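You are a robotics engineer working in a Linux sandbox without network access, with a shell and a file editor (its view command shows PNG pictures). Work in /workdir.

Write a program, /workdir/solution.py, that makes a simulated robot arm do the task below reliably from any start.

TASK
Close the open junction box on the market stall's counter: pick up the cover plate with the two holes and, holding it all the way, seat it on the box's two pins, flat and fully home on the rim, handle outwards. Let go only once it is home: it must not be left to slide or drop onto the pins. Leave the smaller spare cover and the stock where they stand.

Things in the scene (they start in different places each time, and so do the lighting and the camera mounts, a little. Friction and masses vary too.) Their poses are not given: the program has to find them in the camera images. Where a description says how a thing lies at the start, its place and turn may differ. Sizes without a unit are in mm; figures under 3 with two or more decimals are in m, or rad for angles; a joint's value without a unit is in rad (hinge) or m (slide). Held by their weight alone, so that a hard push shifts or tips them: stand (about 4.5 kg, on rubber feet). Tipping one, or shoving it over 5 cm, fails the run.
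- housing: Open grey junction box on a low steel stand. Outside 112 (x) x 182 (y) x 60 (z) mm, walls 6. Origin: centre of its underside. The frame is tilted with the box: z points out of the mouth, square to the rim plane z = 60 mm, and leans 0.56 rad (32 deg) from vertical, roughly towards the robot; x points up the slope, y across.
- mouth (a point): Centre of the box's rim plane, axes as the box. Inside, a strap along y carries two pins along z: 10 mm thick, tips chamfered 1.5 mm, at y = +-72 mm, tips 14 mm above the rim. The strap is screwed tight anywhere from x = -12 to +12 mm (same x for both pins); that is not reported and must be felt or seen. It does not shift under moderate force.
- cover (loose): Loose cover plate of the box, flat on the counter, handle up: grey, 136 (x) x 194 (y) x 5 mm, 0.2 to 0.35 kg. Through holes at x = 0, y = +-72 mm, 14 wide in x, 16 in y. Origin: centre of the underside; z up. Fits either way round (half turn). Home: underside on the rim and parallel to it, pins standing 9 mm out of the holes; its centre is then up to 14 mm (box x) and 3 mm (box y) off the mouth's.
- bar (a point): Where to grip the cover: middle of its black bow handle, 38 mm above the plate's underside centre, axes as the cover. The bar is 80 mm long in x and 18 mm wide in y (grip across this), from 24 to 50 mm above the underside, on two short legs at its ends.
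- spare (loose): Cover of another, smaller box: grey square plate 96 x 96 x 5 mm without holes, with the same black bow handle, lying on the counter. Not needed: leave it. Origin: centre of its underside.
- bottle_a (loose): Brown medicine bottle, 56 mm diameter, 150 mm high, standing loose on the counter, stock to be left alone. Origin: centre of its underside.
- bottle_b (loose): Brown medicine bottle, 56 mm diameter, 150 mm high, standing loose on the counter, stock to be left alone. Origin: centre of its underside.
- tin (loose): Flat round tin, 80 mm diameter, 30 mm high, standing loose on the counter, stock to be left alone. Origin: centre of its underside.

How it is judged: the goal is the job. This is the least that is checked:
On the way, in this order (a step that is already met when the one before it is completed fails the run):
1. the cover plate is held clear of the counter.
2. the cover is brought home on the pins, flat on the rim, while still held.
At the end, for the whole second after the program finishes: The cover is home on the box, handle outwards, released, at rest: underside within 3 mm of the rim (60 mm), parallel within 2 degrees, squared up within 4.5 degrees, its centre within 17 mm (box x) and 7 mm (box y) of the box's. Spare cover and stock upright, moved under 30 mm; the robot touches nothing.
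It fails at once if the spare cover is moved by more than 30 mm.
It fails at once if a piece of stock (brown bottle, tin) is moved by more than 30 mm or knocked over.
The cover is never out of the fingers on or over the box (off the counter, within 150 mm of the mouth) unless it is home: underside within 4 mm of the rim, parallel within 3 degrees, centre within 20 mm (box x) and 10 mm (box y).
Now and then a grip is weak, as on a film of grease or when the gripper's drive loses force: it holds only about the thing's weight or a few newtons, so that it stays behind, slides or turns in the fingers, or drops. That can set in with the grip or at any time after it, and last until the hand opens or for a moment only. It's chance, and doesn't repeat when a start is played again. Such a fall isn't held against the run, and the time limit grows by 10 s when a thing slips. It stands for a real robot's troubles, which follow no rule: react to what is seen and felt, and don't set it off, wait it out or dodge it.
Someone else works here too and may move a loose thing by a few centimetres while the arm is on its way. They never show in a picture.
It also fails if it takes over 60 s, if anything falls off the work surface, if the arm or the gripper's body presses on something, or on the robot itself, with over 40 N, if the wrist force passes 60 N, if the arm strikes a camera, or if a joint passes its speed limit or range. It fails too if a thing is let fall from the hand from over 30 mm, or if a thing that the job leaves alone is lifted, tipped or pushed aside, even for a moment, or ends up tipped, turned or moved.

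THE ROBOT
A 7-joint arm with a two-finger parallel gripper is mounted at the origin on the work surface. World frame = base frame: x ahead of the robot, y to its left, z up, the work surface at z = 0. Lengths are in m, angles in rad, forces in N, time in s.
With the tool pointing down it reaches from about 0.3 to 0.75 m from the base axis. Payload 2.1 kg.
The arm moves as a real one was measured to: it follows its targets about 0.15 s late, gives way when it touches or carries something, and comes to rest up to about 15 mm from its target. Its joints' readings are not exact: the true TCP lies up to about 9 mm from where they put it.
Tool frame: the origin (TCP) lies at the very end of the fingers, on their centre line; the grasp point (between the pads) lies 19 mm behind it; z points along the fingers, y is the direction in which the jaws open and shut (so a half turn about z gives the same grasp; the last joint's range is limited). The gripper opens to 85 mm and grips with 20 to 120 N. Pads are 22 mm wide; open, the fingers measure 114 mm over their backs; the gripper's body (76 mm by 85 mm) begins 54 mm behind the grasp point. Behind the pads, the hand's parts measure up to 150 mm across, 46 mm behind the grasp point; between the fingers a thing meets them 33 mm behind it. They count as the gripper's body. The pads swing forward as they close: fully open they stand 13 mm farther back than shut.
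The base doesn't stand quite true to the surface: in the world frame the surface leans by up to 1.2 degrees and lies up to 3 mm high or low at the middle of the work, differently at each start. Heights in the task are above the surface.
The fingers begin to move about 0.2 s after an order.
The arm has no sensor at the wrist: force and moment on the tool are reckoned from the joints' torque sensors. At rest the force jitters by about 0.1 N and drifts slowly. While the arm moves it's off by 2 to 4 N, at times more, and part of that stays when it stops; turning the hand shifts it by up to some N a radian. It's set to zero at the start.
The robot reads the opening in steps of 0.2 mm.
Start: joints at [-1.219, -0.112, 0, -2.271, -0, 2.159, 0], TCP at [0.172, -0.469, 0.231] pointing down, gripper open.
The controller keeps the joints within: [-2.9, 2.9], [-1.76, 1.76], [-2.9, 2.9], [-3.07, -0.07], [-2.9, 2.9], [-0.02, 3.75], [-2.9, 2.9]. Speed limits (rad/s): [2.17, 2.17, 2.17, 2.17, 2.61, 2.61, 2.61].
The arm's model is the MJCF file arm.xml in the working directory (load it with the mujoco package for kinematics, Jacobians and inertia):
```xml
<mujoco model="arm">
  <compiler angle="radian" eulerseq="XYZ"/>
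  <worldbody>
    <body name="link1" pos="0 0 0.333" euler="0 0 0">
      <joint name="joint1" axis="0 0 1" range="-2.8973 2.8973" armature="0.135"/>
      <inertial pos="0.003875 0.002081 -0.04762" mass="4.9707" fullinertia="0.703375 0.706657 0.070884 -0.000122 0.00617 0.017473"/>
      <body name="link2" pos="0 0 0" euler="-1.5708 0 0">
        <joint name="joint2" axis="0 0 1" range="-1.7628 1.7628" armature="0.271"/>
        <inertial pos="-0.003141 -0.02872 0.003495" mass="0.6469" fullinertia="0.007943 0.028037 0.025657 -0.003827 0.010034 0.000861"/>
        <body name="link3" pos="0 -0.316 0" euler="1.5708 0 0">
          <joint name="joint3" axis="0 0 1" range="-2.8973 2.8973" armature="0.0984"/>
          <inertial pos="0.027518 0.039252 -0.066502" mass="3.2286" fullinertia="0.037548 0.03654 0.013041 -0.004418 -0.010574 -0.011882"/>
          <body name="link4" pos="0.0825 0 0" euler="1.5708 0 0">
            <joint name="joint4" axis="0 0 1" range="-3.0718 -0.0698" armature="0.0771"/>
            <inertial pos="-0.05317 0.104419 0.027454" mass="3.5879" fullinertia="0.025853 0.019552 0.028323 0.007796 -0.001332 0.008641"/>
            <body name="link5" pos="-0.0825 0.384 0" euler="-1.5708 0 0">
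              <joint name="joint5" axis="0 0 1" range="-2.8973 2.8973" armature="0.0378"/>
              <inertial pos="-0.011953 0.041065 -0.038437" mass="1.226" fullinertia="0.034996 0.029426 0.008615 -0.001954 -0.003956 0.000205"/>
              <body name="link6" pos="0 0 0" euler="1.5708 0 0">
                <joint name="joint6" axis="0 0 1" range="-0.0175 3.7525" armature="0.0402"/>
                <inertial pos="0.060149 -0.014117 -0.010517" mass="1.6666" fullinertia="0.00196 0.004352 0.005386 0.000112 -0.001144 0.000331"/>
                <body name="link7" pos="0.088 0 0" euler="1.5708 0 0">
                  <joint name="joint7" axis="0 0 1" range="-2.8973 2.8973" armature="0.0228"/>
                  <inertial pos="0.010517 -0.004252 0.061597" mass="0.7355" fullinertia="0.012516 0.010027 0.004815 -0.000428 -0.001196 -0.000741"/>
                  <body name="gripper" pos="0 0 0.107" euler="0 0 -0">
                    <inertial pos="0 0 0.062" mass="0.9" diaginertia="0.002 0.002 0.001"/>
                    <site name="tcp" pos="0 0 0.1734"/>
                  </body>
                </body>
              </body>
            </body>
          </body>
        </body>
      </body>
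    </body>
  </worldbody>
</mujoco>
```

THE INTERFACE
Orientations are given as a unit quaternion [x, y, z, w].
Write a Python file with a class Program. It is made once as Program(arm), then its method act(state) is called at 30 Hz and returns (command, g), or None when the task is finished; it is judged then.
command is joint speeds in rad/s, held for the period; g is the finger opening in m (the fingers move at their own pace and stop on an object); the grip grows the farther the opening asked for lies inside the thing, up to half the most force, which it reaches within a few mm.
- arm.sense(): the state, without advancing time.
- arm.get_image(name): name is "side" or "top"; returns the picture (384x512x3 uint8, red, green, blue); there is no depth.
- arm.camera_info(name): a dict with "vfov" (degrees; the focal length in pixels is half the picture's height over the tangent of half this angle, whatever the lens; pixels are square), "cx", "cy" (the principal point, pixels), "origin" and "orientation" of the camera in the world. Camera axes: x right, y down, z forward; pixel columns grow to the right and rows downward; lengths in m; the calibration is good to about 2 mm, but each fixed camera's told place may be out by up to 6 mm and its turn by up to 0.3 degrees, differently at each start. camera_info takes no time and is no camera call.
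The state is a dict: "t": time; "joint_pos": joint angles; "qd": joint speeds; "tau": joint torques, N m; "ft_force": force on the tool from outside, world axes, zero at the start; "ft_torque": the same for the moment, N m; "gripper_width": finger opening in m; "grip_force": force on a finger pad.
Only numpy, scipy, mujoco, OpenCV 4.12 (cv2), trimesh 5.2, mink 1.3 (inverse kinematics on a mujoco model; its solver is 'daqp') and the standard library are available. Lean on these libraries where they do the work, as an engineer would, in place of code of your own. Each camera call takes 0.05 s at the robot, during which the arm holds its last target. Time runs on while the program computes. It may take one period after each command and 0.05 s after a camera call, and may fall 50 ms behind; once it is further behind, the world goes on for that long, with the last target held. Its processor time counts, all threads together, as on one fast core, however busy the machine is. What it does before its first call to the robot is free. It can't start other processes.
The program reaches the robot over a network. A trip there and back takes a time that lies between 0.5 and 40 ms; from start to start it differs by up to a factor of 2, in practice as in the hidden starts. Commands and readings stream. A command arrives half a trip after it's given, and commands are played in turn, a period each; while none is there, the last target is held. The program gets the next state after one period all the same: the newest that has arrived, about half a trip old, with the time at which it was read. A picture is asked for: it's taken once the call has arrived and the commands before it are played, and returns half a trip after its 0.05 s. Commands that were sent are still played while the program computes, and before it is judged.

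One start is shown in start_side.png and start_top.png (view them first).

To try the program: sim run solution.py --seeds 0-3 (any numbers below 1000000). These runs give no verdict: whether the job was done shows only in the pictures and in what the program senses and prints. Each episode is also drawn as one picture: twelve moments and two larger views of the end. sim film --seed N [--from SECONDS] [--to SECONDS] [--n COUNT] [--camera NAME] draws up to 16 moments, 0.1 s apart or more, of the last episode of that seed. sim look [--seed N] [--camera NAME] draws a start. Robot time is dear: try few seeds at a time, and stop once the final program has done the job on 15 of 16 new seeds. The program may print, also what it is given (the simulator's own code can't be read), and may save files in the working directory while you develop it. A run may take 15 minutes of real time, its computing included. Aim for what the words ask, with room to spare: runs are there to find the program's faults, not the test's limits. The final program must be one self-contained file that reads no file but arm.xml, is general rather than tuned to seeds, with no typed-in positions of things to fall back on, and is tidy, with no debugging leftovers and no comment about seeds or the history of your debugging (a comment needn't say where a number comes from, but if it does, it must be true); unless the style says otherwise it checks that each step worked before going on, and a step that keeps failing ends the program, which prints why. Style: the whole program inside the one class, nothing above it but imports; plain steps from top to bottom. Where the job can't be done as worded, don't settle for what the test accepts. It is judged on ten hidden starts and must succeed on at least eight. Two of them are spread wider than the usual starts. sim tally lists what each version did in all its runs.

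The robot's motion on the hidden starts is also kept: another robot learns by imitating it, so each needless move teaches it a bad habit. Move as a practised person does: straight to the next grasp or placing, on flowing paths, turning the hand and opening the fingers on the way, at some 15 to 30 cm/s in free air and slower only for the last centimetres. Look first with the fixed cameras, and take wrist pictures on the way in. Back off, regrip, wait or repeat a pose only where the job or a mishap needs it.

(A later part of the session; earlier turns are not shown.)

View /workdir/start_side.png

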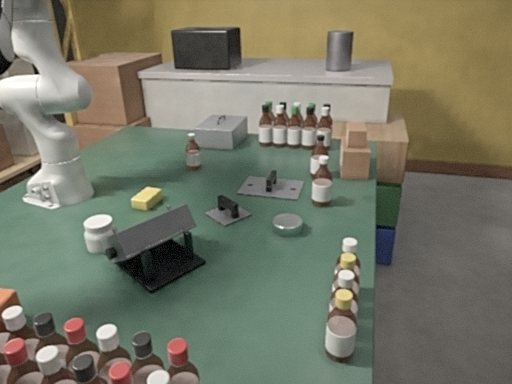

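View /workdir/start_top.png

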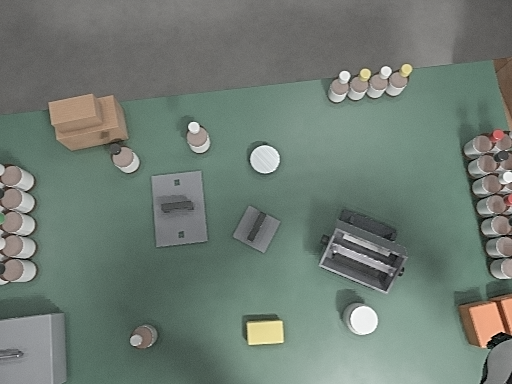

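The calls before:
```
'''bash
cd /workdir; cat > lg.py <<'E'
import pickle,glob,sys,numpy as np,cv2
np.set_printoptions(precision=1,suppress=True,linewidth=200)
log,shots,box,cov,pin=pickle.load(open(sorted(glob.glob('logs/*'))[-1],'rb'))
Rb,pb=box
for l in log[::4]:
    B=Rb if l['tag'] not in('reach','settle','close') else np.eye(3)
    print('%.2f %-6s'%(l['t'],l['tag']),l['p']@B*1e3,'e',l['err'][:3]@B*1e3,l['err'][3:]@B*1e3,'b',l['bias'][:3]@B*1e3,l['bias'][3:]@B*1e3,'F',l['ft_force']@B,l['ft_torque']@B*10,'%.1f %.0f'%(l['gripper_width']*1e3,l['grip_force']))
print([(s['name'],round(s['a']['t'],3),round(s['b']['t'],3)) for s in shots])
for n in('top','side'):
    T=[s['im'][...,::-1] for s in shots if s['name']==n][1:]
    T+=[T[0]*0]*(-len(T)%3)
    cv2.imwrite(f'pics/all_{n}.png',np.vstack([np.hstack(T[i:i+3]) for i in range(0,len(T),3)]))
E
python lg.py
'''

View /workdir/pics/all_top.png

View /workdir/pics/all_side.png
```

```text
0.00 reach  [ 172.3 -469.4  230.2] e [0. 0. 0.] [-0. -0.  0.] b [0. 0. 0.] [0. 0. 0.] F [0. 0. 0.] [-0. -0. -0.] 85.5 0
0.70 reach  [ 172.3 -469.4  230.2] e [-0.  0. -0.] [ 0.  0. -0.] b [0. 0. 0.] [0. 0. 0.] F [-0.2 -0.2 -0. ] [-0.3  0.2 -0. ] 85.5 0
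0.83 reach  [ 172.4 -469.1  230. ] e [1.1 3.2 0.1] [-0.4 -0.1 -0.1] b [0. 0. 0.] [0. 0. 0.] F [-0.5 -0.6  0.9] [-0.6  0.4 -0.1] 79.9 0
0.97 reach  [ 176.8 -461.9  226.7] e [ 2.9 12.7  3.3] [-7.8 -3.  -6.8] b [0. 0. 0.] [0. 0. 0.] F [-0.8 -1.9 -0.7] [-2.2  1.  -0.2] 70.0 0
1.10 reach  [ 190.1 -438.1  223.1] e [ 0.9 19.5  6.6] [-17.9  -8.4  -7.4] b [0. 0. 0.] [0. 0. 0.] F [-1.3 -1.4 -1.3] [-2.1  2.2 -0. ] 70.0 0
1.23 reach  [ 207.3 -402.6  223.4] e [-3.4 19.   5.9] [-19.2 -12.6   0.5] b [0. 0. 0.] [0. 0. 0.] F [-0.1 -1.2 -1.4] [-2.2  0.8 -0.4] 70.0 0
1.37 reach  [ 220.9 -365.2  225.1] e [-4.2 16.5  3.7] [-13.3 -13.   14.8] b [0. 0. 0.] [0. 0. 0.] F [-2.3  1.  -0.8] [0.8 4.1 0.6] 70.0 0
1.50 reach  [ 233.2 -328.8  225.5] e [-3.5 15.2  2.9] [ -6.5 -11.7  44.4] b [0. 0. 0.] [0. 0. 0.] F [-2.4  1.3 -0.9] [1.8 4.1 0.9] 70.0 0
1.63 reach  [ 246.3 -292.6  225. ] e [-3.7 14.   3.1] [ -2.2 -11.6  68.2] b [0. 0. 0.] [0. 0. 0.] F [-1.8 -0.1 -0.7] [-0.5  3.1  0.2] 70.0 0
1.77 reach  [ 259.1 -257.   224.6] e [-3.6 13.5  3.1] [  0.8 -11.5  81.2] b [0. 0. 0.] [0. 0. 0.] F [-2.9  0.5 -2.8] [0.  6.1 1. ] 70.0 0
1.90 reach  [ 271.7 -221.6  224.5] e [-3.3 13.1  2.7] [  4.1 -10.4  90.3] b [0. 0. 0.] [0. 0. 0.] F [-3.9 -0.8 -1.2] [-2.4  7.1  0.8] 70.0 0
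2.03 reach  [ 284.4 -185.9  224.6] e [-3.  12.4  2.3] [ 7.7 -7.5 97.2] b [0. 0. 0.] [0. 0. 0.] F [-5.6  0.3 -1.8] [-0.7 10.3  2.1] 70.0 0
2.17 reach  [ 297.  -150.2  224.7] e [-2.8 11.7  1.7] [ 11.   -2.6 102.4] b [0. 0. 0.] [0. 0. 0.] F [-6.  -0.5 -1.7] [-2.  10.6  2.3] 70.0 0
2.30 reach  [ 309.4 -114.3  224.9] e [-2.2 10.8  1.2] [ 12.8   2.9 106.2] b [0. 0. 0.] [0. 0. 0.] F [-8.3 -0.7 -1. ] [-2.4 14.3  3.5] 70.0 0
2.43 reach  [320.2 -78.  225. ] e [-0.1  9.6  0.7] [ 12.6   5.1 108.6] b [0. 0. 0.] [0. 0. 0.] F [-7.8 -3.1  0.3] [-5.9 13.4  3.5] 70.0 0
2.57 reach  [327.1 -41.8 224.8] e [5.8 8.4 0.5] [ 11.8   5.4 109.5] b [0. 0. 0.] [0. 0. 0.] F [-6.8 -4.2 -0.8] [-8.2 11.6  3.1] 70.0 0
2.70 reach  [335.1  -6.7 226.3] e [10.8  8.3 -1.4] [ 10.8   7.8 109. ] b [0. 0. 0.] [0. 0. 0.] F [-9.3 -6.  -2.2] [-12.5  15.7   4.8] 70.0 0
2.83 reach  [346.8  27.7 227.8] e [12.   9.  -3.3] [  8.6  14.4 107.4] b [0. 0. 0.] [0. 0. 0.] F [-8.5 -7.1 -0.6] [-13.5  14.3   4.9] 70.0 0
2.97 reach  [359.4  62.2 227.8] e [12.3  9.5 -3.7] [  6.   16.6 104.5] b [0. 0. 0.] [0. 0. 0.] F [-7.8 -7.1 -0.7] [-13.7  12.6   4.8] 70.0 0
3.10 reach  [372.3  96.8 227.3] e [12.3  9.9 -3.6] [  3.7  16.1 100.2] b [0. 0. 0.] [0. 0. 0.] F [-7.2 -8.8 -1.3] [-17.   11.7   5.4] 70.0 0
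3.23 reach  [385.1 131.6 226.9] e [12.4 10.2 -3.6] [ 1.8 14.8 94.5] b [0. 0. 0.] [0. 0. 0.] F [ -6.9 -10.3  -0.4] [-18.6  11.2   5.8] 70.0 0
3.37 reach  [397.7 166.3 226.6] e [12.7 10.5 -3.7] [ 0.1 13.4 87.4] b [0. 0. 0.] [0. 0. 0.] F [ -7.8 -12.5  -1.2] [-22.5  12.2   6.9] 70.0 0
3.50 reach  [410.3 201.  226.3] e [13.  10.9 -3.8] [-1.4 11.9 78.9] b [0. 0. 0.] [0. 0. 0.] F [-7.4 -9.6 -0.4] [-17.8  11.8   5.8] 70.0 0
3.76 reach  [434.9 263.7 223.4] e [  1.3 -16.8  -1.2] [-6.1 13.4  1.4] b [0. 0. 0.] [0. 0. 0.] F [-5.1 -8.3 -1.2] [-17.2   7.2   6.1] 70.0 0
3.89 reach  [442.9 275.3 219.3] e [6.3 6.6 2.4] [-5.5 10.2 40.4] b [0. 0. 0.] [0. 0. 0.] F [ -5.2 -14.3  -1.9] [-24.9   7.7   6.4] 70.0 0
4.03 reach  [453.8 303.8 223.5] e [ 8.3 13.  -3.2] [-17.1  24.5  41.8] b [0. 0. 0.] [0. 0. 0.] F [ -4.7 -11.   -0.4] [-19.8   6.7   5.2] 70.0 0
4.29 reach  [475.9 373.7 210.2] e [ -1.1 -22.3   4.7] [-26.3  29.   -9.4] b [0. 0. 0.] [0. 0. 0.] F [-3.6 -9.6 -1.7] [-19.7   4.5   6. ] 70.0 0
4.42 reach  [484.1 383.7 197.8] e [2.6 0.1 4.2] [-19.2  18.2 -10.1] b [ 0.4 -1.2  1.1] [-4.1  4.  -2. ] F [ -4.7 -12.8  -2.8] [-23.3   6.3   5.9] 70.0 0
4.69 reach  [493.  414.2 170.5] e [ 3.4 -3.8  8.2] [-11.6   5.  -20.3] b [ 0.9 -2.2  3.4] [-8.   6.7 -6.7] F [ -5.2 -10.4  -1.7] [-19.8   7.1   6.1] 70.0 0
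4.83 reach  [495.7 419.7 155.9] e [ 6.8  7.  -9.3] [ -3.5  -5.8 -18. ] b [ 2.5 -1.3  2.6] [ -9.9   6.4 -11.9] F [ -4.1 -11.9   0.6] [-21.6   5.1   6.5] 70.0 0
5.08 reach  [498.3 426.5 105.3] e [6.4 6.2 5.4] [ 13.3 -27.7 -10.9] b [4.3 0.3 5.7] [ -6.7  -0.5 -15. ] F [ -4.1 -12.1  -0.7] [-21.6   5.4   6.9] 70.0 0
5.22 reach  [500.9 428.9  90.9] e [  4.1   4.6 -11.3] [ 10.5 -24.9  -7.3] b [5.6 1.7 4. ] [ -3.6  -7.5 -17.3] F [ -5.3 -13.2   2.1] [-23.    8.    7.3] 70.0 0
5.35 reach  [502.4 430.8  69.2] e [  2.6   2.7 -12.1] [  7.3 -21.8  -3.4] b [6.4 2.6 0.6] [ -1.3 -13.6 -18.6] F [ -4.6 -11.1  -0.1] [-20.2   6.    6.3] 70.0 0
5.48 settle [503.2 432.5  45.5] e [ 1.8  0.9 -4.2] [  3.8 -18.   -0.3] b [ 7.   3.  -1.4] [  0.1 -18.8 -19. ] F [ -4.2 -12.2  -1.7] [-22.    4.9   6.7] 70.0 0
5.62 settle [503.9 433.8  28.8] e [ 1.1 -0.4  1.9] [ -0.3 -13.1   1.9] b [ 7.3  3.  -1.4] [  0.4 -22.8 -18.7] F [ -5.5 -11.9  -1.5] [-21.6   7.3   6.6] 70.0 0
5.75 settle [504.9 434.9  23.1] e [ 0.1 -1.5  4.2] [-4.1 -8.2  3.3] b [ 7.5  2.7 -0.4] [ -0.3 -25.5 -17.9] F [ -4.  -12.7  -1.7] [-22.9   4.8   6.7] 70.0 0
5.88 settle [506.3 436.1  24.3] e [-1.3 -2.7  3.1] [-6.5 -4.2  3.6] b [7.3 2.1 0.6] [ -1.9 -27.  -17. ] F [ -3.8 -12.1  -1.2] [-21.9   4.4   6.4] 70.0 0
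6.02 settle [507.1 436.5  25. ] e [-2.1 -3.1  2.4] [-6.3 -1.7  3.2] b [6.8 1.3 1.3] [ -3.6 -27.7 -16.1] F [ -4.  -12.1  -1.4] [-22.1   4.7   6.5] 70.0 0
6.15 settle [507.3 436.3  25. ] e [-2.3 -2.9  2.4] [-4.8 -0.5  2.4] b [6.2 0.5 1.9] [ -5.1 -27.9 -15.4] F [ -3.8 -12.1  -1.8] [-21.7   4.5   6.3] 70.0 0
6.42 close  [507.6 436.1  25.3] e [-2.6 -2.6  2.1] [-3.2  1.5  1. ] b [5.9 0.2 2.2] [ -5.7 -27.9 -15.1] F [ -3.7 -12.   -1.8] [-21.9   4.3   6.2] 70.0 0
6.55 close  [507.7 436.1  25.5] e [-2.8 -2.7  1.9] [-3.2  2.   0.8] b [5.9 0.2 2.2] [ -5.7 -27.9 -15.1] F [ -3.7 -12.1  -1.5] [-21.8   4.4   6.3] 70.0 0
6.68 close  [507.8 436.1  25.5] e [-2.8 -2.7  1.8] [-3.2  2.   0.7] b [5.9 0.2 2.2] [ -5.7 -27.9 -15.1] F [ -3.6 -12.   -1.7] [-21.5   4.4   6.2] 59.4 0
6.82 close  [507.8 436.1  25.5] e [-2.8 -2.7  1.8] [-3.2  2.   0.7] b [5.9 0.2 2.2] [ -5.7 -27.9 -15.1] F [ -3.7 -11.8  -1.7] [-21.4   4.4   6.1] 39.3 0
6.95 close  [507.7 436.3  25.7] e [-2.7 -2.8  1.7] [-3.1  2.4  0.4] b [5.9 0.2 2.2] [ -5.7 -27.9 -15.1] F [ -5.1 -12.4  -0.3] [-23.    8.1   6.2] 19.3 0
7.08 close  [507.9 436.4  26.2] e [-2.9 -2.9  1.2] [-3.1  3.5  0.8] b [5.9 0.2 2.2] [ -5.7 -27.9 -15.1] F [ -4.3 -11.8  -3.9] [-20.8   5.1   6.3] 17.4 59
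7.22 close  [507.9 436.4  26.2] e [-2.9 -2.9  1.2] [-3.1  3.5  0.8] b [5.9 0.2 2.2] [ -5.7 -27.9 -15.1] F [ -4.7 -11.8  -3.6] [-20.8   4.9   6.3] 17.4 59
7.35 close  [507.9 436.4  26.2] e [-2.9 -2.9  1.2] [-3.1  3.5  0.8] b [5.9 0.2 2.2] [ -5.7 -27.9 -15.1] F [ -4.5 -11.5  -3.5] [-20.8   5.    6.3] 17.4 59
7.48 close  [507.9 436.3  26.2] e [-2.9 -2.9  1.2] [-3.1  3.5  0.8] b [5.9 0.2 2.2] [ -5.7 -27.9 -15.1] F [ -4.5 -11.7  -3.7] [-21.    4.8   6.3] 17.4 59
7.62 close  [507.9 436.3  26.2] e [-2.9 -2.9  1.2] [-3.1  3.5  0.8] b [5.9 0.2 2.2] [ -5.7 -27.9 -15.1] F [ -4.5 -11.6  -3.5] [-20.8   4.8   6.3] 17.4 59
7.88 carry  [160.8 646.  -77. ] e [-0.  -4.   1.5] [-3.4  1.1  3.1] b [ 5.2  3.4 -0.8] [  1.1 -26.4 -18.5] F [  0.5 -12.5  -4.6] [-13.3  -7.7  16.1] 17.4 59
8.02 carry  [160.8 646.  -77. ] e [ 0.4 -4.   2.1] [-3.4  1.1  3.1] b [ 5.2  3.4 -0.8] [  1.1 -26.4 -18.5] F [  0.6 -12.3  -4.4] [-13.2  -7.7  16. ] 17.4 59
8.15 carry  [162.  646.8 -75.6] e [ 4.4 -4.8  8.8] [-5.6  1.9  4.6] b [ 5.2  3.4 -0.8] [  1.1 -26.4 -18.5] F [ -1.  -12.5  -6.8] [-14.8  -7.   17. ] 17.4 59
8.28 carry  [172.3 652.9 -62.9] e [  8.3 -10.8  18. ] [-22.2   7.7  15.3] b [ 5.2  3.4 -0.8] [  1.1 -26.4 -18.5] F [ -1.4 -12.6  -6.3] [-15.   -5.7  16.8] 17.4 59
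8.42 carry  [193.4 657.1 -32.7] e [  7.  -15.   18.1] [-31.3  11.7  21.1] b [ 5.2  3.4 -0.8] [  1.1 -26.4 -18.5] F [ -1.2 -12.7  -5.5] [-15.7  -5.1  17.3] 17.4 59
8.55 carry  [218.7 655.    4. ] e [  3.8 -16.2  11. ] [-31.1  14.5  23.3] b [ 5.2  3.4 -0.8] [  1.1 -26.4 -18.5] F [ -0.9 -10.5  -3.8] [-12.9  -4.3  14.5] 17.4 59
8.68 carry  [244.6 646.   33.1] e [  3.  -18.8   5.9] [-21.1  18.6  27.9] b [ 5.2  3.4 -0.8] [  1.1 -26.4 -18.5] F [ -1.1 -11.8  -4. ] [-14.4  -4.4  16.3] 17.4 59
8.82 carry  [272.2 629.7  48. ] e [  1.9 -23.6   4.7] [-8.8 19.8 30.5] b [ 5.2  3.4 -0.8] [  1.1 -26.4 -18.5] F [ -1.8 -10.3  -3. ] [-12.8  -2.3  14.4] 17.4 59
8.95 carry  [299.7 603.   48.9] e [ -1.3 -24.4   6.5] [ 0.6 16.5 18.4] b [ 5.2  3.4 -0.8] [  1.1 -26.4 -18.5] F [ -0.4 -13.4  -3.5] [-16.7  -4.4  18.3] 17.4 59
9.08 carry  [322.3 566.8  43.4] e [ -2.7 -18.2   6.6] [ 14.4   3.4 -16.4] b [ 5.2  3.4 -0.8] [  1.1 -26.4 -18.5] F [ -0.8 -13.7  -3.6] [-17.4  -3.4  18.5] 17.4 59
9.22 carry  [341.5 532.6  34.1] e [ -3.1 -14.6   6. ] [  9.9  -5.7 -49.6] b [ 5.2  3.4 -0.8] [  1.1 -26.4 -18.5] F [ -0.6 -13.   -3.7] [-16.4  -3.2  17.5] 17.4 59
9.35 carry  [357.8 500.7  22. ] e [ -1.4 -13.4   6.9] [  4.4 -10.7 -65.5] b [ 5.2  3.4 -0.8] [  1.1 -26.4 -18.5] F [ -0.8 -10.5  -6. ] [-14.6  -5.1  14.7] 17.4 59
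9.48 carry  [374.3 469.1   9.7] e [  0.1 -12.6   7.9] [  0.5 -12.5 -75.5] b [ 5.2  3.4 -0.8] [  1.1 -26.4 -18.5] F [ -1.5 -11.4  -6.4] [-17.2  -4.   16. ] 17.4 59
9.62 carry  [391.7 437.5  -1.8] e [  0.6 -11.7   8. ] [ -2.9 -12.9 -82. ] b [ 5.2  3.4 -0.8] [  1.1 -26.4 -18.5] F [ -2.6 -12.1  -4.5] [-19.1   1.   16.8] 17.4 59
9.75 carry  [409.2 405.7 -12.9] e [  1.1 -10.6   7.8] [ -5.3 -12.7 -86.3] b [ 5.2  3.4 -0.8] [  1.1 -26.4 -18.5] F [ -3.8 -12.4  -4.2] [-20.5   4.2  16.7] 17.4 59
9.88 carry  [426.3 374.1 -23.9] e [ 1.9 -9.7  7.6] [ -6.7 -12.3 -88.7] b [ 5.2  3.4 -0.8] [  1.1 -26.4 -18.5] F [ -4.8 -12.   -3.1] [-20.7   8.6  16.2] 17.4 59
10.02 carry  [443.4 342.6 -35. ] e [ 2.7 -8.9  7.3] [ -7.3 -11.8 -89.3] b [ 5.2  3.4 -0.8] [  1.1 -26.4 -18.5] F [ -7.5 -11.1  -3.2] [-20.4  13.8  15.8] 17.4 59
10.15 carry  [460.8 311.2 -45.9] e [ 3.3 -8.2  6.9] [ -7.2 -11.3 -88. ] b [ 5.2  3.4 -0.8] [  1.1 -26.4 -18.5] F [-5.1 -7.4 -3. ] [-15.6  12.4  10.3] 17.4 59
10.28 carry  [478.3 279.7 -56.6] e [ 3.8 -7.5  6.4] [ -6.6 -10.7 -84.8] b [ 5.2  3.4 -0.8] [  1.1 -26.4 -18.5] F [-6.  -8.2 -4.2] [-18.1  14.9  10.5] 17.4 59
10.55 carry  [509.1 223.2 -74.7] e [-9.2 18.3 13.2] [29.7  7.1 37.2] b [ 5.2  3.4 -0.8] [  1.1 -26.4 -18.5] F [-6.3 -9.5 -3.7] [-18.8  18.9   8.2] 17.4 59
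10.68 carry  [513.5 217.3 -76.1] e [ 4.4 -6.5  3.3] [ -0.8  -7.3 -42.5] b [ 5.2  3.4 -0.8] [  1.1 -26.4 -18.5] F [-7.6 -2.  -3.2] [-7.4 21.5  6.5] 17.4 59
10.82 carry  [528.4 190.8 -82.2] e [  7.4 -10.8  -2. ] [ -4.7  -7.6 -57.8] b [ 5.2  3.4 -0.8] [  1.1 -26.4 -18.5] F [-6.3 -3.9 -2.3] [-9.  20.2  5.2] 17.4 59
10.95 carry  [544.9 152.4 -92.6] e [ 8.9 -3.1 -2.9] [  2.1  -3.9 -50.4] b [ 5.2  3.4 -0.8] [  1.1 -26.4 -18.5] F [-7.4 -4.  -5.7] [-9.9 22.8  4.4] 17.4 59
11.08 carry  [ 560.8  120.2 -102.8] e [10.9 -1.6 -4.1] [  5.1  -2.9 -39.2] b [ 7.3  3.2 -1.5] [  2.  -27.  -26.9] F [-8.2 -4.6 -5.1] [-10.   24.9   3.8] 17.4 59
11.35 carry  [ 596.9   64.7 -126.1] e [-7.5 23.5  6.7] [25.6  7.7 41.7] b [ 9.   4.2 -2.1] [  5.  -26.9 -31. ] F [-6.5 -5.5 -4.3] [-9.6 23.4  2.4] 17.4 59
11.48 carry  [ 603.1   58.3 -136.2] e [3.6 0.5 1.8] [13.4  0.8 32.1] b [ 8.7  7.  -0.9] [ 10.  -25.9 -21.9] F [-7.9 -1.  -5.2] [-3.4 25.2  2.1] 17.4 59
11.75 carry  [ 626.2   21.1 -161. ] e [-3.7 10.5  7.7] [ 0.5 -3.7 32. ] b [10.1  5.8 -1. ] [ 11.3 -26.7 -12.9] F [-3.9 -5.8 -5.1] [-10.2  19.2   1.7] 17.4 59
11.88 carry  [ 630.2   14.6 -175.3] e [ 3.4 -1.8 -0.4] [-0.7 -5.7 28.1] b [10.3  6.7 -0.1] [ 11.6 -27.9  -5.2] F [-5.2 -1.7 -5.3] [-4.4 20.7  1.5] 17.4 59
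12.02 carry  [ 632.3   11.9 -188.8] e [ 5.  -5.4 -8. ] [-5.2 -7.1 20.5] b [11.6  5.4 -1.7] [ 10.5 -29.7   1.1] F [-5.5 -3.9 -5.4] [-8.4 21.4  1.7] 17.4 59
12.15 hover  [ 633.6   10.2 -206. ] e [ 3.9 -4.2 -7.1] [-5.9 -7.5 12.3] b [12.7  4.1 -3.8] [  9.  -31.7   5.1] F [-5.1 -2.2 -5. ] [-5.4 20.6  1.7] 17.4 59
12.28 hover  [ 634.6   10.  -223.2] e [ 2.9 -4.  -1.1] [-5.3 -6.3  6.2] b [13.6  3.1 -4.7] [  7.5 -33.5   7.3] F [-7.4 -2.7 -3.9] [-5.2 24.4  2.7] 17.4 59
12.42 hover  [ 636.7    9.7 -234.4] e [ 0.8 -3.7  6.3] [-4.4 -2.4  4.7] b [14.   2.  -3.8] [  6.2 -34.6   8.7] F [-7.7 -3.1 -4.3] [-5.9 24.7  2.6] 17.4 59
12.55 hover  [ 639.6    8.7 -236.9] e [-2.1 -2.7  8.7] [-3.5  2.   4.9] b [13.7  1.2 -1.5] [  5.2 -34.5  10. ] F [-6.1 -1.7 -4. ] [-3.9 22.6  2. ] 17.4 59
12.68 hover  [ 641.8    7.7 -236.3] e [-4.3 -1.7  8.1] [-2.7  5.5  5. ] b [12.8  0.7  0.7] [  4.4 -33.3  11.3] F [-6.  -1.7 -4.5] [-4.2 22.3  2.1] 17.4 59
12.82 hover  [ 642.1    7.2 -236.1] e [-4.6 -1.2  7.9] [-2.3  6.1  4.8] b [11.6  0.3  2.8] [  3.7 -31.7  12.6] F [-6.3 -1.1 -4.7] [-3.  22.8  2.2] 17.4 59
12.95 hover  [ 643.1    7.  -235.2] e [-5.6 -1.1  7. ] [-2.2  8.1  4.5] b [10.2  0.   4.8] [  3.1 -29.8  13.8] F [-5.7 -2.  -4.7] [-4.5 21.6  1.8] 17.4 59
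13.08 hover  [ 644.6    6.9 -233.8] e [-7.1 -1.   5.6] [-2.2 11.   4.5] b [ 8.5 -0.3  6.4] [  2.5 -27.1  15. ] F [-4.6 -1.4 -4.3] [-3.6 20.2  1.5] 17.4 59
13.47 align  [ 642.7    6.7 -231. ] e [-5.1 -0.7  2.8] [-2.1 10.4  4.6] b [ 6.9 -0.5  7.3] [  2.  -24.3  16.3] F [-6.  -3.3 -4.1] [-6.4 22.4  1.8] 17.4 59
13.61 align  [ 642.4    6.5 -231. ] e [-4.1 -0.9  1.2] [-1.7  9.3  3.7] b [ 5.7 -0.7  7.9] [  1.5 -21.6  17.4] F [-5.7 -2.9 -4.1] [-6.1 22.1  1.6] 17.4 59
13.74 align  [ 642.     4.5 -231.4] e [ 0.4 -0.7 -6.8] [ 1.3  2.6 -2.3] b [ 5.2 -0.9  7. ] [  1.4 -20.1  17.4] F [-4.7 -2.5 -4.5] [-5.8 20.4  1.5] 17.4 59
13.88 align  [ 639.8    1.  -235.1] e [  6.8   1.  -11.4] [ 3.7 -7.1 -6.7] b [ 6.5 -0.8  4.2] [  2.3 -21.2  16.1] F [-6.5 -2.1 -2.7] [-3.9 23.   2. ] 17.4 59
14.01 align  [ 640.5   -0.1 -241.4] e [ 7.1  1.7 -7.2] [  3.3 -10.5  -8.4] b [ 8.5 -0.4  1.8] [  3.2 -23.7  14. ] F [-7.  -2.4 -3.3] [-4.6 23.7  2.3] 17.4 59
14.14 align  [ 642.8    0.8 -246.2] e [ 4.8  0.8 -2.4] [  1.6 -10.4  -7.6] b [10.  -0.1  0.7] [  3.8 -26.6  11.8] F [-7.3 -2.2 -3.7] [-4.3 24.3  2.6] 17.4 59
14.28 align  [ 645.2    1.6 -248.5] e [ 2.4 -0.1 -0.2] [ 0.3 -8.2 -6.2] b [10.9 -0.   0.5] [  4. -29.  10.] F [-7.  -2.8 -3.3] [-5.2 23.9  2.4] 17.4 59
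14.41 align  [ 646.7    1.7 -249. ] e [ 0.8 -0.1  0.4] [-0.  -5.4 -5.3] b [11.2 -0.1  0.5] [  4.  -30.7   8.5] F [-6.5 -3.  -3.4] [-5.9 23.   2.1] 17.4 59
14.68 down   [ 647.7    1.4 -248.8] e [-0.1  0.2  0.2] [-0.1 -2.4 -4.5] b [11.3 -0.1  0.6] [  4.  -31.7   7.2] F [-6.7 -3.2 -4. ] [-6.5 23.5  2.1] 17.4 59
14.81 down   [ 647.7    1.4 -248.8] e [-0.2  0.1  0.1] [-0.1 -2.1 -4.5] b [11.2 -0.   0.7] [  4.  -32.3   6. ] F [-6.5 -3.2 -3.9] [-6.4 23.5  2.2] 17.4 59
14.94 down   [ 647.4    1.5 -249.4] e [ 0.1  0.1 -0.9] [-0.3 -1.9 -4.5] b [11.2  0.   0.5] [  3.9 -32.8   4.8] F [-6.4 -3.3 -4.1] [-6.5 23.3  2.1] 17.4 59
15.07 down   [ 646.8    1.5 -251.3] e [ 0.8  0.  -1.7] [-0.4 -2.  -4.2] b [11.4  0.   0.1] [  3.8 -33.4   3.7] F [-6.2 -3.7 -3.5] [-7.1 22.7  1.9] 17.4 59
15.21 down   [ 646.5    1.4 -254.3] e [ 1.   0.1 -1.3] [-0.5 -1.8 -3.8] b [11.6  0.  -0.3] [  3.7 -33.9   2.6] F [-6.  -4.2 -2.9] [-7.4 22.   1.6] 17.4 59
15.34 down   [ 646.7    1.3 -257.6] e [ 0.8  0.2 -0.6] [-0.5 -1.2 -3.4] b [11.9  0.1 -0.5] [  3.6 -34.3   1.7] F [-6.1 -3.9 -3.9] [-7.5 22.4  1.8] 17.4 59
15.47 down   [ 647.1    1.3 -260.8] e [ 0.5  0.3 -0.2] [-0.5 -0.6 -3. ] b [12.   0.2 -0.6] [  3.4 -34.5   0.8] F [-6.6 -4.4 -4.1] [-8.3 23.5  2. ] 17.4 59
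15.61 down   [ 647.4    1.3 -263.7] e [0.1 0.3 0. ] [-0.5 -0.1 -2.9] b [12.1  0.2 -0.6] [  3.3 -34.6   0. ] F [-5.9 -4.  -4.5] [-7.6 22.1  1.6] 17.4 59
15.74 down   [ 647.6    1.3 -266.3] e [-0.1  0.2  0.1] [-0.4  0.  -4.3] b [12.1  0.3 -0.6] [  3.2 -34.6  -0.9] F [-5.3 -2.5 -4.9] [-5.6 21.4  1.7] 17.4 59
15.88 down   [ 647.7    1.3 -269. ] e [-0.1  0.3  0. ] [-0.2  0.  -7.5] b [12.1  0.4 -0.6] [  3.1 -34.6  -2.6] F [-6.5 -2.7 -4.3] [-5.7 23.5  2.3] 17.4 59
16.01 down   [ 647.7    1.2 -271.6] e [-0.1  0.4 -0. ] [  0.1  -0.  -10.1] b [12.   0.5 -0.6] [  3.1 -34.6  -5.1] F [-6.9 -1.9 -3.9] [-4.3 24.   2.5] 17.4 59
16.14 down   [ 647.9    1.1 -273.6] e [-0.3  0.4 -0.7] [ 0.4  0.3 -9.9] b [12.   0.5 -0.6] [  3.1 -34.6  -6.4] F [-7.8 -2.3  2.4] [-0.2 31.8  3.1] 17.4 60
16.27 down   [ 647.9    1.2 -273.6] e [-0.4  0.4 -3.3] [  0.5   0.3 -10.1] b [12.   0.5 -0.6] [  3.1 -34.6  -6.4] F [-7.8 -2.6  2.9] [-1.3 31.4  3.4] 17.4 60
16.41 down   [ 647.9    1.2 -273.8] e [-0.4  0.4 -5.8] [ 0.7  0.1 -9.9] b [12.   0.5 -0.6] [  3.1 -34.6  -6.4] F [-7.6 -2.8  5.1] [-0.8 32.4  3.4] 17.4 60
16.54 down   [ 648.     1.2 -274.1] e [-0.4  0.4 -8.2] [  0.8   0.1 -10. ] b [12.   0.5 -0.6] [  3.1 -34.6  -6.4] F [-7.7 -2.7  8. ] [-0.  34.8  3.3] 17.4 60
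16.68 down   [ 648.3    1.1 -274.8] e [ -0.7   0.4 -10.1] [ 0.9  0.1 -9. ] b [12.   0.5 -0.6] [  3.1 -34.6  -6.4] F [-7.5 -2.4  5.8] [-3.4 32.6  2.6] 17.4 60
16.81 press  [ 648.5    1.1 -275.5] e [ -1.    0.5 -12.1] [ 1.1  0.2 -8.2] b [12.   0.5 -0.6] [  3.1 -34.6  -6.4] F [-11.7  -2.3  19. ] [-3.4 43.3  3.1] 17.4 62
16.94 press  [ 648.6    1.1 -275.5] e [ -1.    0.5 -14.6] [ 1.2  0.2 -8.2] b [12.   0.5 -0.6] [  3.1 -34.6  -6.4] F [-11.8  -2.5  19.1] [-3.4 43.8  3. ] 17.4 62
17.07 press  [ 648.6    1.1 -275.5] e [ -1.    0.5 -15.8] [ 1.2  0.2 -8.2] b [12.   0.5 -0.6] [  3.1 -34.6  -6.4] F [-12.   -2.2  19.2] [-3.1 44.1  3.1] 17.4 62
17.21 press  [ 648.6    1.1 -275.5] e [ -1.    0.5 -15.8] [ 1.3  0.2 -8.2] b [12.   0.5 -0.6] [  3.1 -34.6  -6.4] F [-11.8  -2.3  19. ] [-3.3 44.2  3.1] 17.4 62
17.34 open   [ 648.6    1.1 -275.5] e [ -1.    0.5 -15.8] [ 1.3  0.2 -8.2] b [12.   0.5 -0.6] [  3.1 -34.6  -6.4] F [-11.7  -2.4  19.2] [-3.3 44.2  3. ] 17.4 62
17.61 open   [ 648.6    1.1 -275.5] e [ -1.    0.5 -15.8] [ 1.3  0.2 -8.2] b [12.   0.5 -0.6] [  3.1 -34.6  -6.4] F [-12.   -2.4  19.3] [-3.5 44.4  3.1] 17.4 62
17.74 open   [ 649.1    1.1 -276.6] e [ -1.6   0.5 -14.6] [ 1.3  1.6 -8. ] b [12.   0.5 -0.6] [  3.1 -34.6  -6.4] F [-6.5 -2.3  0.4] [-4.5 21.3  2.9] 23.2 0
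17.88 open   [ 651.2    0.9 -284.8] e [-3.7  0.7 -6.5] [ 1.5  8.  -7. ] b [12.   0.5 -0.6] [  3.1 -34.6  -6.4] F [-13.6  -5.   33.2] [-11.5  42.6   3. ] 43.1 19
18.01 open   [ 652.3   -0.5 -286.8] e [-4.8  2.1 -4.5] [ 2.6 11.4 -6.1] b [12.   0.5 -0.6] [  3.1 -34.6  -6.4] F [-4.1 -1.8 -1.5] [-4.  17.6  2. ] 59.8 0
18.14 open   [ 652.6   -0.2 -287.6] e [-5.   1.8 -3.7] [ 2.2 11.6 -6.4] b [12.   0.5 -0.6] [  3.1 -34.6  -6.4] F [-7.4 -2.3  9. ] [-3.6 27.8  2.5] 60.0 5
18.27 away   [ 652.6   -0.2 -287.6] e [-5.   1.8 -3.7] [ 2.2 11.6 -6.4] b [12.   0.5 -0.6] [  3.1 -34.6  -6.4] F [-7.7 -2.3  8.9] [-3.5 27.6  2.5] 60.0 5
18.41 away   [ 652.6   -0.2 -287.6] e [-5.   1.8 -3.7] [ 2.2 11.6 -6.4] b [12.   0.5 -0.6] [  3.1 -34.6  -6.4] F [-7.4 -2.3  8.9] [-3.6 27.4  2.4] 60.0 5
18.54 away   [ 652.8   -0.2 -287.4] e [-5.2  1.8 -0.2] [ 2.2 12.  -6.4] b [12.   0.5 -0.6] [  3.1 -34.6  -6.4] F [-7.  -2.2  3.7] [-4.1 25.9  2.9] 60.0 3
18.68 away   [ 657.5    0.4 -283.6] e [-10.    1.2  13.8] [ 1.7 21.5 -6.9] b [12.   0.5 -0.6] [  3.1 -34.6  -6.4] F [-5.3 -1.1 -3.4] [-3.3 19.7  2.4] 60.0 0
18.81 away   [ 669.     0.3 -264.2] e [-21.5   1.2  24.5] [ 1.4 46.8  2.8] b [12.   0.5 -0.6] [  3.1 -34.6  -6.4] F [-4.  -1.7 -3.8] [-4.8 18.5  1.8] 60.0 0
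18.94 away   [ 675.8   -0.1 -233. ] e [-28.3   1.6  19.7] [ 1.1 67.5 12.3] b [12.   0.5 -0.6] [  3.1 -34.6  -6.4] F [-2.6 -2.9 -3.4] [-6.8 16.7  1. ] 60.0 0
19.07 away   [ 673.6    1.5 -205.9] e [-26.    0.   11.3] [-1.  64.5 12.4] b [12.   0.5 -0.6] [  3.1 -34.6  -6.4] F [-2.8 -3.  -2.3] [-6.6 16.7  0.9] 60.0 0
19.21 away   [ 669.4    2.  -188.5] e [-21.9  -0.4   7.1] [-1.7 58.8 11.4] b [12.   0.5 -0.6] [  3.1 -34.6  -6.4] F [-4.9 -1.2 -1.5] [-3.3 19.6  2.3] 60.0 0
19.34 away   [ 666.7    1.6 -179.5] e [-19.2  -0.    5.1] [-1.5 55.4 11.6] b [12.   0.5 -0.6] [  3.1 -34.6  -6.4] F [-5.6 -3.  -2. ] [-6.8 20.9  2.1] 60.0 0
[('top', 0.0, 0.058), ('side', 0.058, 0.125), ('top', 3.567, 3.633), ('side', 3.633, 3.692), ('top', 4.125, 4.192), ('side', 4.192, 4.258), ('top', 4.458, 4.525), ('side', 4.525, 4.592), ('top', 4.825, 4.892), ('side', 4.892, 4.95), ('top', 6.25, 6.317), ('side', 6.317, 6.383), ('top', 7.683, 7.75), ('side', 7.75, 7.817), ('top', 10.35, 10.417), ('side', 10.417, 10.483), ('top', 11.183, 11.25), ('side', 11.25, 11.317), ('top', 11.583, 11.65), ('side', 11.65, 11.717), ('top', 13.117, 13.183), ('side', 13.183, 13.25), ('top', 13.25, 13.308), ('side', 13.308, 13.375), ('top', 14.508, 14.575), ('side', 14.575, 14.642), ('top', 17.342, 17.408), ('side', 17.408, 17.475), ('top', 19.408, 19.467), ('side', 19.467, 19.533)]
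```

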